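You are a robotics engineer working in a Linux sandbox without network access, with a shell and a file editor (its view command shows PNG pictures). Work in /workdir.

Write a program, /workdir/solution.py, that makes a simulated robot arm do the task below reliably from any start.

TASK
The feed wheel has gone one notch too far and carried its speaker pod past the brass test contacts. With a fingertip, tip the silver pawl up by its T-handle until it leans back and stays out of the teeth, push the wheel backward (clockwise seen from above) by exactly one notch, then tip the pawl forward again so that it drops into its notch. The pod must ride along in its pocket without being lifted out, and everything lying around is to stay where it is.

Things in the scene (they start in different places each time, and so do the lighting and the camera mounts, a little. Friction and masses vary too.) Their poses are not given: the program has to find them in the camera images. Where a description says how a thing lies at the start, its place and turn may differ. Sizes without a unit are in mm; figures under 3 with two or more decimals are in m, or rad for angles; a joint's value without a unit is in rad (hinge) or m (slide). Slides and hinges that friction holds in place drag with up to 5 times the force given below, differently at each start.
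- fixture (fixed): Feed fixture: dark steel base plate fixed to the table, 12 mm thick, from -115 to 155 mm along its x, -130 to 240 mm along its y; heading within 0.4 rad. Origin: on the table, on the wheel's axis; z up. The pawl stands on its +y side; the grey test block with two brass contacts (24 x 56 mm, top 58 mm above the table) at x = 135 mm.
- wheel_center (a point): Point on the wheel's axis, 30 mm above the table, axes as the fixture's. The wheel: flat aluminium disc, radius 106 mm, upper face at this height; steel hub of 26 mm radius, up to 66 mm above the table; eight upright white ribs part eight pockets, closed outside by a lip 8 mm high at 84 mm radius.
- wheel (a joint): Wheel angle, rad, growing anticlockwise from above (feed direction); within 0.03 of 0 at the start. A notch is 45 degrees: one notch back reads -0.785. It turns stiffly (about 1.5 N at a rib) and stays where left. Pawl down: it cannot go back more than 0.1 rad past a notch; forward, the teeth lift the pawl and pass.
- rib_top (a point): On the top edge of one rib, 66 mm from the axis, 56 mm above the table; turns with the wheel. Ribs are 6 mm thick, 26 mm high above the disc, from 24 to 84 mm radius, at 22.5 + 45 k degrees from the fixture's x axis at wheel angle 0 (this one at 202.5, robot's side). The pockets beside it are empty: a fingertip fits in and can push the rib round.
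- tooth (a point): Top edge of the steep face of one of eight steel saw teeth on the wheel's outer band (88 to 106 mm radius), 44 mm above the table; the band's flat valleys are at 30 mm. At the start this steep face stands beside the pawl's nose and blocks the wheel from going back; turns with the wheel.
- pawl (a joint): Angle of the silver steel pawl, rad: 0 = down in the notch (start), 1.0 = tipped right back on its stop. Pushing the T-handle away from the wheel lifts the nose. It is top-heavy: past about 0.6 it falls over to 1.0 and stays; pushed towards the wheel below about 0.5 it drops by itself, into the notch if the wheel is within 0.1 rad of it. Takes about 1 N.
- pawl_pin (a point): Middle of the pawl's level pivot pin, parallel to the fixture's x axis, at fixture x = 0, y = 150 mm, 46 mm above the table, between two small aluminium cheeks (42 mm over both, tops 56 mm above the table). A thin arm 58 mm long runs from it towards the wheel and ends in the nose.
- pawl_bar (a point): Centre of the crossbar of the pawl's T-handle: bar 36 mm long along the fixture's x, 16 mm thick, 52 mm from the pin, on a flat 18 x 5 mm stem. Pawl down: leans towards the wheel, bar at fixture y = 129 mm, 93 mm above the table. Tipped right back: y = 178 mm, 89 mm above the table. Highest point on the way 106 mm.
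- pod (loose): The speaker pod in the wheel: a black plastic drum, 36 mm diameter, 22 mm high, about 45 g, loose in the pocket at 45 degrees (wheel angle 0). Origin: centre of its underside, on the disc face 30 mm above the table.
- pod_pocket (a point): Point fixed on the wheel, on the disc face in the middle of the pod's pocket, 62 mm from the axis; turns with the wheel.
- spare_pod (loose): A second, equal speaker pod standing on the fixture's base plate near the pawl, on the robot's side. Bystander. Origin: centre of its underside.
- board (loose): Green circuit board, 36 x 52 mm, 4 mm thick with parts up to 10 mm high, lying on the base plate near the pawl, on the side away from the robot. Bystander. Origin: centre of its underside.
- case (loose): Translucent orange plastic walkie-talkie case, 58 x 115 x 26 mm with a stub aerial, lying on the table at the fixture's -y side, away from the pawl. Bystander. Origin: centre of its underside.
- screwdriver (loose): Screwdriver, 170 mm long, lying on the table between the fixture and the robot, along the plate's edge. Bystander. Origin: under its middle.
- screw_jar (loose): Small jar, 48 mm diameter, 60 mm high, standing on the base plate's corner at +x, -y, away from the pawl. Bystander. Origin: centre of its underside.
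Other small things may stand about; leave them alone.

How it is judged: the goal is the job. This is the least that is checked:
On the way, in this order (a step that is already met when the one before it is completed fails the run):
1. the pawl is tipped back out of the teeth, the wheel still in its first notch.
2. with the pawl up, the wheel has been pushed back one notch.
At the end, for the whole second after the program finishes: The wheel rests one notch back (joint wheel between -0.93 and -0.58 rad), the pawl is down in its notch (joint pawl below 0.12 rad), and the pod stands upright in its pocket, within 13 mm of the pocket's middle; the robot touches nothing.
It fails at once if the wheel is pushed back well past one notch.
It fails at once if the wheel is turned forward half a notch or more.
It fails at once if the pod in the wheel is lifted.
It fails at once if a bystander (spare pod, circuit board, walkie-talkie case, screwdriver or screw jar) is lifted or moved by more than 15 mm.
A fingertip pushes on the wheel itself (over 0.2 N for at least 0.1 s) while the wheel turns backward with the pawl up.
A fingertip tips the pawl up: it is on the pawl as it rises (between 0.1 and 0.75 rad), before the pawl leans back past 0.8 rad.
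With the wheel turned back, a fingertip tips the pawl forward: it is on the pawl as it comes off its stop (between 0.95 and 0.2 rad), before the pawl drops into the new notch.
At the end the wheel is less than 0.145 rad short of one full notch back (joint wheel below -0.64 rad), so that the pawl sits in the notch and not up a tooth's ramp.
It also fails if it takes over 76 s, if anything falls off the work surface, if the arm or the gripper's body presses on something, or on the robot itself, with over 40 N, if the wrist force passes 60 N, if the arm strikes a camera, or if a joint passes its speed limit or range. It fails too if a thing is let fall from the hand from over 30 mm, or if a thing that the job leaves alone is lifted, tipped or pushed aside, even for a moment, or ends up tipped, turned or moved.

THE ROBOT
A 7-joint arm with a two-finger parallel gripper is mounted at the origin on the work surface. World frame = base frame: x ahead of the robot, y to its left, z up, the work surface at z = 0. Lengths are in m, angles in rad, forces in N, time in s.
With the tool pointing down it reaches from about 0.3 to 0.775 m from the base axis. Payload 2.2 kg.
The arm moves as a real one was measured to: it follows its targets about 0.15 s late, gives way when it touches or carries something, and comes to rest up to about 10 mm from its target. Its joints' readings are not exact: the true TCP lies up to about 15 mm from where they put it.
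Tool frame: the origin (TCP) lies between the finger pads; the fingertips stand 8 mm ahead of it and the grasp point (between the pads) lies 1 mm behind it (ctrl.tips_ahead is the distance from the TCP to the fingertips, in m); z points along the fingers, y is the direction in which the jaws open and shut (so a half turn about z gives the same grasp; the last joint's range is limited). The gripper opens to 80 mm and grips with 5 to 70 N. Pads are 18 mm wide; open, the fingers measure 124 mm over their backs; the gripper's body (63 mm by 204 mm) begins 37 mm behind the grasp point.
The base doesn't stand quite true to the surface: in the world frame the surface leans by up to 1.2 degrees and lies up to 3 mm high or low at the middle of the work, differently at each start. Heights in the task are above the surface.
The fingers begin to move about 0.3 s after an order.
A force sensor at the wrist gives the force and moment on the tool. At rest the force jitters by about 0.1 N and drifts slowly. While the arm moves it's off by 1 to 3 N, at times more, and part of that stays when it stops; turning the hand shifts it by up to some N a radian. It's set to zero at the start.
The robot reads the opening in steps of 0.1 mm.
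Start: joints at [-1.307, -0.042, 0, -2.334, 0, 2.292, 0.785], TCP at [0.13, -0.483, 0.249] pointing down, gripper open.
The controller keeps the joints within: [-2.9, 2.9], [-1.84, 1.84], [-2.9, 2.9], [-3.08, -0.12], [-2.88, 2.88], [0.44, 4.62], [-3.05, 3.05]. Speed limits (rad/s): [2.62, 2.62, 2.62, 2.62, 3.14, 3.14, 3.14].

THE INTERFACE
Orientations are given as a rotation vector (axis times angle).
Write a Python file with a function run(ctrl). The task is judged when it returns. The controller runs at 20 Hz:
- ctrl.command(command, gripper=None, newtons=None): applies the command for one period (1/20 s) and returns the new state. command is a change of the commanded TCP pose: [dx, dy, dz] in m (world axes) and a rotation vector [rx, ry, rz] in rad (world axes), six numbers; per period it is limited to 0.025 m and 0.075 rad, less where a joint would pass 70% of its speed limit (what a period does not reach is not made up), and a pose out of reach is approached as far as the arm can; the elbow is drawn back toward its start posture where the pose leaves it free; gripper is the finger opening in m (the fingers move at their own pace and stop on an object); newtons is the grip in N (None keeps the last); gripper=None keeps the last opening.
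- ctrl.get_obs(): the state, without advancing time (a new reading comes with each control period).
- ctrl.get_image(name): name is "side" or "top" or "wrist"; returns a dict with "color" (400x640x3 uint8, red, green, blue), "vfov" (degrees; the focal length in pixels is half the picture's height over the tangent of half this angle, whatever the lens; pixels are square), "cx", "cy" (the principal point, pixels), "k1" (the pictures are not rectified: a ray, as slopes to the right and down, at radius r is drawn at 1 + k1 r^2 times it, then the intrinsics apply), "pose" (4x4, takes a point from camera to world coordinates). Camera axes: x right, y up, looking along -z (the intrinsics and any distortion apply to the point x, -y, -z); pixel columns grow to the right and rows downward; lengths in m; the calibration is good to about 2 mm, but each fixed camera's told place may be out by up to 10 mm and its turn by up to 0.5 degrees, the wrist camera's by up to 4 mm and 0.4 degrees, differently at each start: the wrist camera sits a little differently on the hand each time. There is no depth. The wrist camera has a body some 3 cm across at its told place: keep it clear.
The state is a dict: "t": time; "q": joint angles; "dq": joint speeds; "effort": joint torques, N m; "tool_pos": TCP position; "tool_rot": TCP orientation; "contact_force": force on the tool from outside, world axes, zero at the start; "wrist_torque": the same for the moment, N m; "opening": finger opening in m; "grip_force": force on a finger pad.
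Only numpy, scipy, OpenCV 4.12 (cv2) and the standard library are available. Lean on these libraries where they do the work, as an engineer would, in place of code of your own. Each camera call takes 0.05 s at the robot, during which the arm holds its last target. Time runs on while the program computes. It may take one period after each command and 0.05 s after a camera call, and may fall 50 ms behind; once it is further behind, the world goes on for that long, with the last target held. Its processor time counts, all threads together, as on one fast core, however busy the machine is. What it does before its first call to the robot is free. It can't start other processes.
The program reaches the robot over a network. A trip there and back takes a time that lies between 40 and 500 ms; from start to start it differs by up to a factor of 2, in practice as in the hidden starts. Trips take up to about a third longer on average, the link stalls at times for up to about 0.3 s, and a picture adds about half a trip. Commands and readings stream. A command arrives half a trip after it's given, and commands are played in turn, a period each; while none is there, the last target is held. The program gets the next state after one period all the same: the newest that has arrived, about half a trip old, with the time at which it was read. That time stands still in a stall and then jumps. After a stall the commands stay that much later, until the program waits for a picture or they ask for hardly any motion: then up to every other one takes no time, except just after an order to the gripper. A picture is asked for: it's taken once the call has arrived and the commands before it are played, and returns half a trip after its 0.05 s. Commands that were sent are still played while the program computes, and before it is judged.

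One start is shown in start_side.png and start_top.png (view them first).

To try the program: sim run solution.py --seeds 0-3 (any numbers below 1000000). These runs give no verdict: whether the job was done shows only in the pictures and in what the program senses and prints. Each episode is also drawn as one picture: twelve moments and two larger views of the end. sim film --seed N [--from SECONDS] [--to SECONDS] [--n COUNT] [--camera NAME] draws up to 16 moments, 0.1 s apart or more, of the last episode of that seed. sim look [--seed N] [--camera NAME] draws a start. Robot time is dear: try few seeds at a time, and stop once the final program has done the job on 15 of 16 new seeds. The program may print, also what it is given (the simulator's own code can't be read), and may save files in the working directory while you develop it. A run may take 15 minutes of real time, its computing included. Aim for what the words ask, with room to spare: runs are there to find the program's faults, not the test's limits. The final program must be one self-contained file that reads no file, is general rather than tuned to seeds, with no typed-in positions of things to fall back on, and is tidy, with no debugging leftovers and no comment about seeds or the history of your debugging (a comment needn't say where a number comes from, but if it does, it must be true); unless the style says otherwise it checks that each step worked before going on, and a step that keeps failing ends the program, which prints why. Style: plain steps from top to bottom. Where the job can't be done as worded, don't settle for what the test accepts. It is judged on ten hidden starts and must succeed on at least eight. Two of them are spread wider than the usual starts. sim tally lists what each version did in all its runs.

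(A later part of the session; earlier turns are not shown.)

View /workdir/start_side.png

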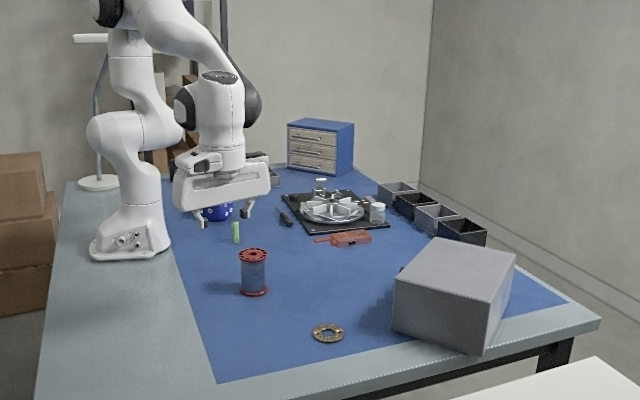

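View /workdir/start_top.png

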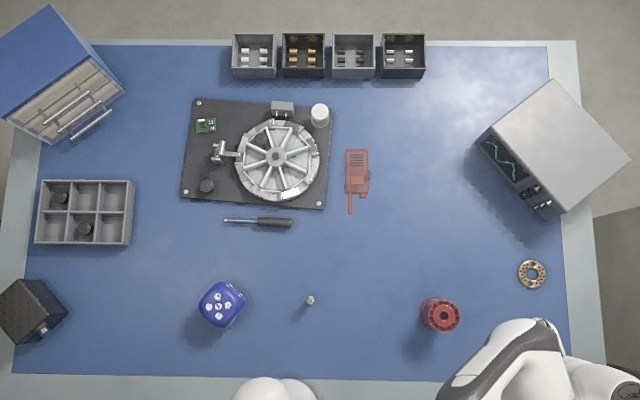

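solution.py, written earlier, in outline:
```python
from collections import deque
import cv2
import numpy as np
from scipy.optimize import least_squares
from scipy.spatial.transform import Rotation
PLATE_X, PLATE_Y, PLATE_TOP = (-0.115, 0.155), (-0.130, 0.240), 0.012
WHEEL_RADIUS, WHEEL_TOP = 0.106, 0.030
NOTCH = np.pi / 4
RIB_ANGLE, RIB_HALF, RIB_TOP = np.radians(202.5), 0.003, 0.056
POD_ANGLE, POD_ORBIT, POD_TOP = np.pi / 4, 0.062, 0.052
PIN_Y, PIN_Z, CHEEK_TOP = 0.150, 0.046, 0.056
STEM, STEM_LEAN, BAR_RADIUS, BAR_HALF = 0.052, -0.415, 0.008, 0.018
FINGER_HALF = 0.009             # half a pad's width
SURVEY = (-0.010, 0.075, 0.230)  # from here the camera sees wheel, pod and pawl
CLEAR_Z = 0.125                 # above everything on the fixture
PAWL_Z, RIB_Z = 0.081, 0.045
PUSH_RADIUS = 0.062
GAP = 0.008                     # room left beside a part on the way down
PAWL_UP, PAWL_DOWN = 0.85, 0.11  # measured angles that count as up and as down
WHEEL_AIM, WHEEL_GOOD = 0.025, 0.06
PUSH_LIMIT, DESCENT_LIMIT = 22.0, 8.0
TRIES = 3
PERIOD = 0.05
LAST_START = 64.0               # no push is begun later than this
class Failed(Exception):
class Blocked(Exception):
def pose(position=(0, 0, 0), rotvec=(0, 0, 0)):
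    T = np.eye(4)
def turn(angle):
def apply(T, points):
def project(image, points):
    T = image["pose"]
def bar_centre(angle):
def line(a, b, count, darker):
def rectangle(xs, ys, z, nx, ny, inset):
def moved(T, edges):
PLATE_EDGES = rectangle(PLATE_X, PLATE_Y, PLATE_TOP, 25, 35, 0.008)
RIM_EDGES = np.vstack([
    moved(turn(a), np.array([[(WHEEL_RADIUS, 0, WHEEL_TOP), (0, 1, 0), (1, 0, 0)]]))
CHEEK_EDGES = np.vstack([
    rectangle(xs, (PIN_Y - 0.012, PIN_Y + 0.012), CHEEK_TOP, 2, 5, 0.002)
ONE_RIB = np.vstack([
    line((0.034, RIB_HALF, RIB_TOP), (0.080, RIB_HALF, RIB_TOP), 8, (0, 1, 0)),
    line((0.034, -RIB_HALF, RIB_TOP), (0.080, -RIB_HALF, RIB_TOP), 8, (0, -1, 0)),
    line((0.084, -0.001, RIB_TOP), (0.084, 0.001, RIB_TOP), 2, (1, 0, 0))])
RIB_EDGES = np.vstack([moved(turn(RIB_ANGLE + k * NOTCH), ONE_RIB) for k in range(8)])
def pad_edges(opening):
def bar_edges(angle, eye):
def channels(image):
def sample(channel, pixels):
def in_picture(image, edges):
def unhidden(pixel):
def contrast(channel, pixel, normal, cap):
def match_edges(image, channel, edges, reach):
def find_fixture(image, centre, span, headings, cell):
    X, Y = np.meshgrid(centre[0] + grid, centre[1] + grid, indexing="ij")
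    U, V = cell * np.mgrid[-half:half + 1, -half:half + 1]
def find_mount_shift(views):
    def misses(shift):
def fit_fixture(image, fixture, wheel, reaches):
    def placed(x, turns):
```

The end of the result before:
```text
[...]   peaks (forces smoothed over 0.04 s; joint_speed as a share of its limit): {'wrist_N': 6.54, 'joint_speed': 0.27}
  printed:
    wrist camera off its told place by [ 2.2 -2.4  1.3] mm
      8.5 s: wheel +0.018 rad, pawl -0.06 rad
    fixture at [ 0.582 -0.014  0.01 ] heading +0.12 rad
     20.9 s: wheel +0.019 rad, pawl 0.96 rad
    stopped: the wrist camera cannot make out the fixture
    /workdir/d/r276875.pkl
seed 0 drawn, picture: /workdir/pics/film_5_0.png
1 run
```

```bash
cd /workdir; cat > show.py <<'E'
import sys,pickle
from solution import *
np.set_printoptions(precision=1,suppress=True,linewidth=200)
D=pickle.load(open(sys.argv[1],'rb')); out=[]
for (im,F0,w0,re),r,o in D['FIT']:
    if len(sys.argv)>3: r=fit_fixture(im,F0,w0,re)
    F,w=r or (F0,w0); I=im['color'][...,::-1].copy()
    tip=apply(np.linalg.inv(F),apply(pose(o['tool_pos'],o['tool_rot']),(0,0,.008)))
    print('%.1f'%o['t'],r is not None,F[:3,3]*1e3,Rotation.from_matrix(F[:3,:3]).as_euler('xyz')*1e3,'w %.3f'%w,'tip',tip*1e3)
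    Es=[PLATE_EDGES,RIM_EDGES,CHEEK_EDGES,moved(turn(w),RIB_EDGES)]
    if tip[2]>.2: Es.append(bar_edges(pawl_angle(im,F),apply(np.linalg.inv(F),im['pose'][:3,3])))
    for E in Es:
        for p in project(im,apply(F,E[:,0])):
            if abs(p).max()<2000: cv2.circle(I,tuple(int(v) for v in p*8),6,(0,0,255),-1,cv2.LINE_AA,3)
    out.append(I)
while len(out)%3: out.append(0*I)
cv2.imwrite('d/m.png',np.vstack([np.hstack(out[i:i+3]) for i in range(0,len(out),3)]))
if len(sys.argv)>2 and sys.argv[2]=='L':
  Fs=[(o['t'],r[0]) for a,r,o in D['FIT'] if r]
  for o,t,tr in D['L'][::4]:
    c=[F for tt,F in Fs if tt<=o['t']]
    if not c: continue
    Fi=np.linalg.inv(c[-1]); tip=apply(Fi,apply(pose(o['tool_pos'],o['tool_rot']),(0,0,.008)))
    print('%.2f'%o['t'],tip*1e3,(apply(Fi,t)-[0,0,.008])*1e3,Fi[:3,:3]@tr*1e3,Fi[:3,:3]@o['contact_force'])
E
python3 show.py d/r276875.pkl L
```

View /workdir/d/m.png

```text
7.2 True [582.1 -15.2   8.7] [-12.9 -10.1 124.6] w 0.017 tip [ -2.   59.8 252. ]
8.6 True [582.2 -14.2  10.1] [-20.2 -10.5 124.4] w 0.018 tip [-12.   71.6 230.2]
11.6 True [582.4 -10.1  10.6] [-14.3 -10.9 125.3] w 0.028 tip [  0.9  97.7 121.9]
21.0 True [582.2 -13.3  10.5] [-18.8  -8.7 123. ] w 0.019 tip [-15.8  76.7 231.7]
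26.3 True [580.5 -11.    8. ] [-20.5 -53.8 133.4] w 0.031 tip [-43.3 -45.5  80.8]
34.1 False [580.5 -11.    8. ] [-20.5 -53.8 133.4] w -0.685 tip [-63.3   7.4  45.3]
34.4 False [580.5 -11.    8. ] [-20.5 -53.8 133.4] w -0.685 tip [-63.3   7.4  45.3]
34.8 False [580.5 -11.    8. ] [-20.5 -53.8 133.4] w -0.685 tip [-63.3   7.4  45.3]
7.33 [ -1.9  59.8 252.1] [ -3.4  62.6 248.7] [0.4 0.2 1.4] [-0.6 -1.4 -0. ]
7.53 [ -2.   60.5 251.8] [ -8.8  72.7 233.5] [0.3 0.3 1.4] [-0.3 -1.7  0.3]
7.72 [ -8.5  69.8 241.4] [-10.  75. 230.] [0.5 0.  1.5] [-0.9 -0.9 -0.4]
7.92 [-13.   77.1 231. ] [-10.  75. 230.] [ 1.2 -0.4  0.9] [-0.9 -0.6 -0.1]
8.12 [-12.3  74.2 231.1] [-10.  75. 230.] [ 2.  -0.7  0.6] [-0.8 -1.5  0.1]
8.32 [-12.1  74.1 231.1] [-10.  75. 230.] [ 2.6 -0.4  0.3] [-0.7 -1.9  0.1]
8.80 [-12.   71.7 230.2] [ -8.2  78.  208.5] [ 3.1 -0.2 -0. ] [-0.6 -1.6  0. ]
9.00 [-11.2  74.8 222.2] [ -4.   89.8 166. ] [ 3.6 -0.1 -0.2] [-0.9 -2.9  2.5]
9.21 [ -9.2  88.3 179.2] [ -0.6  99.6 130.8] [ 4.2 -0.6  0.4] [-2.3 -3.  -1.6]
9.39 [ -5.8  98.8 137.8] [ -0.  101.2 125. ] [ 5.5 -1.  -0.2] [-1.9 -1.6 -0.3]
9.60 [ -1.4 101.9 121.3] [ -0.  101.2 125. ] [ 6.6 -1.2  0.3] [-0.1 -1.9 -0.1]
9.80 [  3.2 100.4 124.7] [ -0.  101.2 125. ] [ 6.4 -1.2  0.9] [-0.6 -1.5  0.1]
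10.00 [  3.5 100.4 124.9] [ -0.  101.2 125. ] [ 5.3 -0.8  0.9] [-0.6 -1.6 -0.1]
10.20 [  3.4 100.5 124.9] [ -0.  101.2 125. ] [ 4.3 -0.6  1. ] [-0.8 -1.6 -0. ]
10.41 [  3.4 100.7 124.8] [ -0.  101.2 125. ] [ 3.2 -0.3  1. ] [-0.9 -1.5  0.1]
10.60 [  3.4 100.7 124.7] [ -0.  101.2 125. ] [ 2.2 -0.1  1.1] [-0.5 -1.6  0.2]
10.80 [  3.3 100.8 124.7] [ -0.  101.2 125. ] [1.2 0.  1.2] [-0.8 -1.7  0. ]
11.01 [  2.8 100.9 124.2] [ -0.  101.2 125. ] [0.2 0.2 1.3] [-0.6 -1.6 -0.1]
11.20 [  2.1 100.9 123.6] [ -0.  101.2 125. ] [-0.6  0.3  1.6] [-0.8 -1.4 -0.2]
11.68 [  0.9  97.7 121.9] [ -0.5  98.  123.6] [-1.2  0.4  2.1] [-0.7 -1.5  0.1]
11.88 [  0.9  97.7 121.9] [ -0.5  98.5 117.7] [-1.6  0.5  2.2] [-0.8 -1.6 -0.2]
12.07 [ -0.7  97.7 120.7] [ -0.3  99.3 107. ] [-2.   0.7  2.1] [-0.3 -1.7 -0.1]
12.28 [ -5.1  98.3 115.5] [ -0.2 100.2  94.9] [-1.4  0.8  2.2] [-0.8 -1.2  0.1]
12.48 [ -6.6  99.2 104.5] [ -0.1 100.9  85.1] [0.  0.9 2. ] [-1.  -0.7  0.5]
12.68 [ -6.6 100.   91.8] [  0.  101.2  81. ] [1.6 1.1 2. ] [-1.  -1.9 -0.4]
12.88 [ -5.9 100.5  85.2] [  0.  101.2  81. ] [3.1 1.2 2. ] [-0.9 -1.3 -0.2]
13.08 [ -3.4 100.6  85.3] [  0.  101.2  81. ] [4.5 1.4 2. ] [-0.1 -1.6  0.3]
13.28 [ -1.8 100.7  85.9] [  0.  101.2  81. ] [5.3 1.5 0.9] [-0.8 -1.7 -0.2]
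13.47 [ -0.9 100.8  85.3] [  0.  101.2  81. ] [ 5.7  1.7 -0.5] [-1.1 -1.4  0.2]
13.68 [ -0.5 100.9  83.6] [  0.  101.2  81. ] [ 5.9  1.8 -1.6] [-0.4 -1.5  0. ]
13.88 [ -0.4 100.9  82.3] [  0.  101.2  81. ] [ 6.   1.9 -2.3] [-0.8 -1.7 -0.2]
14.08 [ -0.2 101.   81.6] [  0.  101.2  81. ] [ 6.   2.  -2.6] [-0.8 -1.4  0.3]
14.28 [ -0.2 101.   81.2] [  0. 102.  81.] [ 6.   2.  -2.6] [-0.7 -1.5  0.1]
14.48 [ -0.1 101.3  81.1] [  0.  105.2  81. ] [ 6.   2.  -2.6] [-0.8 -1.5  0.2]
14.68 [ -0.1 103.7  81.1] [  0.  110.3  81. ] [ 6.   2.  -2.6] [-0.7 -1.5  0.1]
14.87 [ -0.1 108.   81.2] [  0.  116.8  81. ] [ 6.   2.  -2.6] [-1.  -1.8 -0.6]
15.07 [  0.2 113.4  81.4] [  0.  124.1  81. ] [ 6.   2.  -2.7] [-1.5 -2.8  1.7]
15.29 [  0.8 119.6  82.2] [  0.  131.5  81. ] [ 5.9  2.1 -2.9] [-0.8 -2.6  1.1]
15.47 [  0.5 127.8  82.3] [  0.  138.7  81. ] [ 5.6  2.2 -3.3] [-0.5 -2.3  0.8]
15.69 [ -0.2 136.4  81.1] [  0.  144.9  81. ] [ 5.5  2.2 -3.5] [-0.2 -2.2 -0.2]
15.88 [ -0.3 142.6  80.5] [  0.  149.6  81. ] [ 5.6  2.3 -3.5] [-0.1 -1.6 -0.1]
16.08 [ -0.3 148.1  80.2] [  0.  152.2  81. ] [ 5.7  2.1 -3.3] [-0.2 -1.8 -0.1]
16.28 [ -0.1 151.4  80.3] [  0.  152.5  81. ] [ 5.7  2.1 -3.1] [-0.7 -1.6 -0.1]
16.48 [  0.1 152.3  80.5] [  0.  152.5  81. ] [ 5.7  2.1 -2.9] [-0.8 -1.4  0. ]
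16.68 [  0.2 152.1  80.5] [  0.  152.5  89. ] [ 5.6  2.1 -2.7] [-0.7 -1.5  0.2]
16.88 [  1.7 152.2  81.7] [  0.  152.5 111.8] [ 5.5  2.2 -2.6] [-0.7 -1.7 -0.1]
17.08 [ 10.2 153.5  94.1] [  0.  152.5 125. ] [ 4.3  2.1 -2.7] [-0.1 -2.3  0.7]
17.28 [ 11.8 153.7 116.8] [  0.  152.5 125. ] [ 2.7  1.6 -2.8] [-0.8 -1.3  1. ]
17.47 [  9.1 153.4 120.7] [  0.  152.5 125. ] [ 1.1  1.  -2.8] [-0.2 -1.7 -0.5]
17.68 [  6.  152.3 118. ] [  0.  152.5 125. ] [-0.4  0.9 -1.9] [-1.  -1.3 -0.3]
17.89 [  5.5 152.1 117.6] [  0.  152.5 125. ] [-1.9  1.  -0.4] [-0.6 -1.1 -0.2]
18.08 [  4.7 152.3 118.6] [  0.  152.5 125. ] [-3.4  1.1  1.1] [-0.4 -1.3 -0.1]
18.28 [  3.3 152.4 120.4] [  0.  152.5 125. ] [-4.6  1.1  2.7] [-0.3 -1.6 -0.1]
18.48 [  2.  152.5 121.9] [  0.  152.5 125. ] [-5.5  1.1  3.9] [-0.5 -1.7 -0.2]
18.68 [  1.1 152.5 123.1] [  0.  152.5 125. ] [-5.9  1.1  4.7] [-0.7 -1.4 -0. ]
18.88 [  0.6 152.5 123.8] [  0.  152.5 125. ] [-6.2  1.2  5.2] [-0.4 -1.4  0.1]
19.08 [  0.3 152.5 124.6] [  0.  152.5 125. ] [-6.3  1.2  5.4] [-0.7 -1.6 -0.2]
19.28 [  0.  152.5 125.1] [ -0.4 149.6 129. ] [-6.3  1.2  5.4] [-0.8 -1.5 -0.1]
19.48 [  0.2 151.8 125.9] [ -2.9 130.4 155. ] [-6.3  1.2  5.4] [-1.  -1.1 -0.9]
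19.68 [  1.6 139.  141.9] [ -6.3 103.6 191.3] [-6.6  1.4  5.4] [-1.   0.2 -2.4]
19.87 [  0.7 113.5 177.4] [ -9.2  81.4 221.3] [-7.8  1.9  4.9] [-2.1 -3.1 -1.5]
20.08 [ -6.1  85.  218. ] [-10.  75. 230.] [-9.1  2.2  4.4] [-0.6 -2.3 -0.8]
20.28 [-12.1  74.6 234.3] [-10.  75. 230.] [-9.3  2.1  3.7] [-0.9 -2.4  1.2]
20.48 [-15.4  74.6 231.6] [-10.  75. 230.] [-8.3  2.2  2.7] [-1.  -1.6 -0.1]
20.68 [-15.8  74.6 231.2] [-10.  75. 230.] [-6.8  2.3  2.3] [-0.3 -1.6  0.1]
21.17 [-15.8  76.7 231.7] [-13.5  66.6 221.3] [-5.3  2.2  1.8] [-0.4 -1.4  0. ]
21.37 [-17.9  73.6 229.2] [-21.7  40.9 198.8] [-3.8  2.   1.2] [-0.5 -0.4  1.2]
21.57 [-26.9  50.9 210.7] [-32.1   8.8 170.6] [-2.3  1.9  0.4] [-0.1  0.  -0.4]
21.77 [-35.5  19.2 182. ] [-41.7 -21.2 144.3] [-0.8  1.5 -1. ] [0.1 0.3 0.1]
21.98 [-45.3 -13.7 151.8] [-47.9 -40.3 127.5] [ 0.5  0.6 -2.3] [-1.4 -2.  -0.1]
22.15 [-50.8 -34.6 132.6] [-48.8 -43.1 125. ] [ 1.9  0.1 -2.9] [-0.5 -1.9 -1.4]
22.38 [-52.2 -45.4 121.9] [-48.8 -43.1 125. ] [ 3.1 -0.7 -3.5] [-0.1 -1.3 -0.3]
22.57 [-51.2 -44.  122.1] [-48.8 -43.1 125. ] [ 3.9 -0.2 -2.6] [-0.3 -1.5  0.3]
22.76 [-51.  -43.9 122.2] [-48.8 -43.1 124.1] [ 4.5  0.  -1.8] [-0.5 -1.5  0.1]
22.98 [-49.9 -43.5 122.9] [-48.8 -43.1 107.3] [ 5.   0.2 -1.9] [-0.6 -1.4 -0.2]
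23.18 [-49.1 -43.1 123.4] [-48.8 -43.1  85.3] [ 5.2  0.3 -1.6] [-0.6 -1.5  0.2]
23.36 [-49.7 -42.8 116.2] [-48.8 -43.1  78. ] [ 5.3  0.2 -1.6] [ 0.  -1.1  0.9]
23.57 [-50.9 -42.5  89. ] [-48.8 -43.1  78. ] [ 5.7  0.  -1.4] [ 0.8 -1.5 -0.6]
23.77 [-50.2 -42.8  75.2] [-48.8 -43.1  78. ] [ 6.3 -0.2 -1.4] [-0.2 -1.1 -0.3]
23.98 [-47.1 -43.4  77. ] [-48.8 -43.1  78. ] [ 6.3 -0.3 -0.7] [-0.1 -1.8 -0. ]
24.06 [-46.9 -43.5  77.2] [-48.8 -43.1  78. ] [ 5.7 -0.2 -0.5] [-0.3 -1.5 -0.2]
24.38 [-46.4 -43.6  77.5] [-48.8 -43.1  78. ] [ 5.1 -0.1 -0.2] [-0.3 -1.5 -0.1]
24.50 [-46.4 -43.6  77.4] [-48.8 -43.1  78. ] [ 4.3  0.  -0.1] [-0.3 -1.7 -0.1]
24.77 [-46.4 -43.5  77.4] [-48.8 -43.1  78. ] [3.6 0.1 0.1] [-0.4 -1.5  0. ]
24.97 [-46.5 -43.6  77.4] [-48.8 -43.1  78. ] [2.8 0.2 0.3] [-0.4 -1.4  0.1]
25.17 [-46.5 -43.6  77.4] [-48.8 -43.1  78. ] [2.1 0.3 0.5] [-0.4 -1.5 -0.1]
25.37 [-46.5 -43.6  77.4] [-48.8 -43.1  78. ] [1.3 0.5 0.6] [-0.4 -1.5  0. ]
25.57 [-46.5 -43.6  77.4] [-48.8 -43.1  78. ] [0.6 0.6 0.8] [-0.3 -1.7 -0.3]
25.77 [-46.7 -43.6  77.2] [-48.8 -43.1  78. ] [-0.1  0.7  1. ] [-0.3 -1.3  0.2]
26.40 [-43.4 -45.4  80.7] [-44.  -45.2  81. ] [-0.4  0.8  1.4] [-0.4 -1.6  0.2]
26.61 [-43.7 -45.3  80.5] [-44.6 -45.   75.3] [-0.8  0.8  1.5] [-0.3 -1.6  0.4]
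26.81 [-46.  -44.7  78.7] [-45.6 -44.6  67.1] [-0.8  0.8  1.5] [-0.7 -1.8 -0.1]
26.92 [-47.8 -44.2  76.8] [-46.7 -44.3  58.2] [-0.1  0.6  1.5] [-0.3 -1.2 -0.1]
27.21 [-50.5 -43.5  66.6] [-47.7 -43.9  50.4] [0.8 0.3 1.5] [-1.  -1.6 -0.2]
27.41 [-49.9 -43.6  63.5] [-48.2 -43.7  45.7] [ 2.1 -0.   1.5] [-0.3 -1.7  0.4]
27.61 [-50.4 -43.5  55.8] [-48.3 -43.7  45. ] [ 3.1 -0.3  1.5] [-0.2 -1.3  0.5]
27.81 [-50.2 -43.6  49.4] [-48.3 -43.7  45. ] [ 4.  -0.4  1.5] [ 0.  -1.4  0.1]
28.00 [-49.7 -43.7  48.5] [-48.3 -43.7  45. ] [ 4.5 -0.5  1.1] [-0.4 -1.5  0.1]
28.21 [-49.4 -43.6  48.6] [-48.3 -43.7  45. ] [ 4.8 -0.5  0. ] [-0.4 -1.3  0.1]
28.41 [-49.2 -43.6  48.7] [-48.3 -43.7  45. ] [ 5.1 -0.6 -1.1] [-0.4 -1.6  0.3]
28.42 [-49.2 -43.6  48.7] [-48.3 -43.7  45. ] [ 5.3 -0.6 -2.2] [-0.5 -1.4  0.4]
28.80 [-49.2 -43.5  47.6] [-48.3 -43.7  45. ] [ 5.5 -0.7 -3.2] [-0.2 -1.6  0.2]
29.00 [-49.  -43.6  46.7] [-48.3 -43.7  45. ] [ 5.7 -0.7 -3.8] [ 0.  -1.6  0.3]
29.21 [-48.8 -43.6  45.6] [-48.3 -43.7  45. ] [ 5.8 -0.8 -4.2] [-0.3 -1.8  0. ]
29.40 [-48.5 -43.7  44.8] [-48.3 -43.7  45. ] [ 5.8 -0.8 -4.3] [-0.5 -1.6  0.2]
29.61 [-48.3 -43.8  44.2] [-48.5 -43.4  45. ] [ 5.8 -0.8 -4.2] [-0.3 -1.3 -0.2]
29.80 [-48.2 -43.8  44. ] [-50.6 -38.7  45. ] [ 5.8 -0.8 -3.9] [-0.4 -1.5  0.1]
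30.01 [-47.7 -41.7  43.9] [-51.6 -36.4  45. ] [ 5.6 -0.8 -3.6] [-0.2 -1.5 -0.3]
30.15 [-47.7 -38.8  43.5] [-52.4 -35.3  45. ] [ 5.  -1.  -3.3] [-0.7 -1.5  0.4]
30.41 [-48.5 -37.9  43. ] [-53.9 -32.9  45. ] [ 4.3 -1.4 -2.8] [-0.1 -1.5 -0. ]
30.62 [-49.  -37.8  42.6] [-55.9 -29.5  45. ] [ 3.4 -1.  -2.2] [-0.5 -1.8  0. ]
30.80 [-50.7 -37.3  41.6] [-58.  -25.1  45. ] [ 2.6 -0.5 -1.3] [-0.5 -1.4  0.1]
31.00 [-52.  -35.1  40.4] [-59.9 -20.1  45. ] [ 2.   0.2 -0.1] [-0.7 -4.   2.4]
31.21 [-52.8 -35.   40.6] [-61.4 -14.7  45. ] [1.1 1.5 1.2] [-0.2 -7.4  2.9]
31.41 [-55.9 -29.3  40.9] [-62.5  -9.2  45. ] [-0.   3.2  2.5] [-1.2 -7.6  2. ]
31.61 [-58.9 -21.8  41.3] [-63.   -4.1  45. ] [-0.7  4.5  3.7] [-1.2 -7.   0.9]
31.81 [-60.9 -14.2  41.7] [-63.1   0.4  45. ] [-1.1  5.2  4.8] [-0.3 -6.5 -0.5]
32.01 [-62.   -7.4  42. ] [-63.    3.8  45. ] [-1.5  6.   5.7] [-0.9 -5.9 -1.4]
32.20 [-62.4  -2.4  42.3] [-62.9   5.9  45. ] [-1.7  5.8  6.6] [-0.1 -6.4 -2.9]
32.41 [-62.6   1.7  42.5] [-62.8   6.4  45. ] [-2.   5.7  7.4] [ 0.1 -6.  -3.6]
32.61 [-62.6   4.   42.7] [-62.8   6.4  45. ] [-2.2  5.7  8.2] [ 0.  -6.7 -3.9]
32.81 [-63.1   4.3  43.4] [-62.8   6.4  45. ] [-2.3  6.   8.8] [-0.4 -6.2 -3.5]
33.01 [-63.4   4.4  44.3] [-62.8   6.4  45. ] [-2.2  6.6  9.2] [-0.8 -6.2 -3.8]
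33.21 [-63.7   4.5  44.9] [-62.8   6.4  45. ] [-2.   7.2  9.3] [-0.2 -5.8 -3.8]
33.40 [-63.8   4.5  45.2] [-62.8   6.4  45. ] [-1.8  7.7  9.3] [-0.4 -5.9 -4.1]
33.61 [-63.7   4.9  45.2] [-62.8   6.4  45. ] [-1.5  8.3  9.3] [-0.2 -6.1 -4. ]
```

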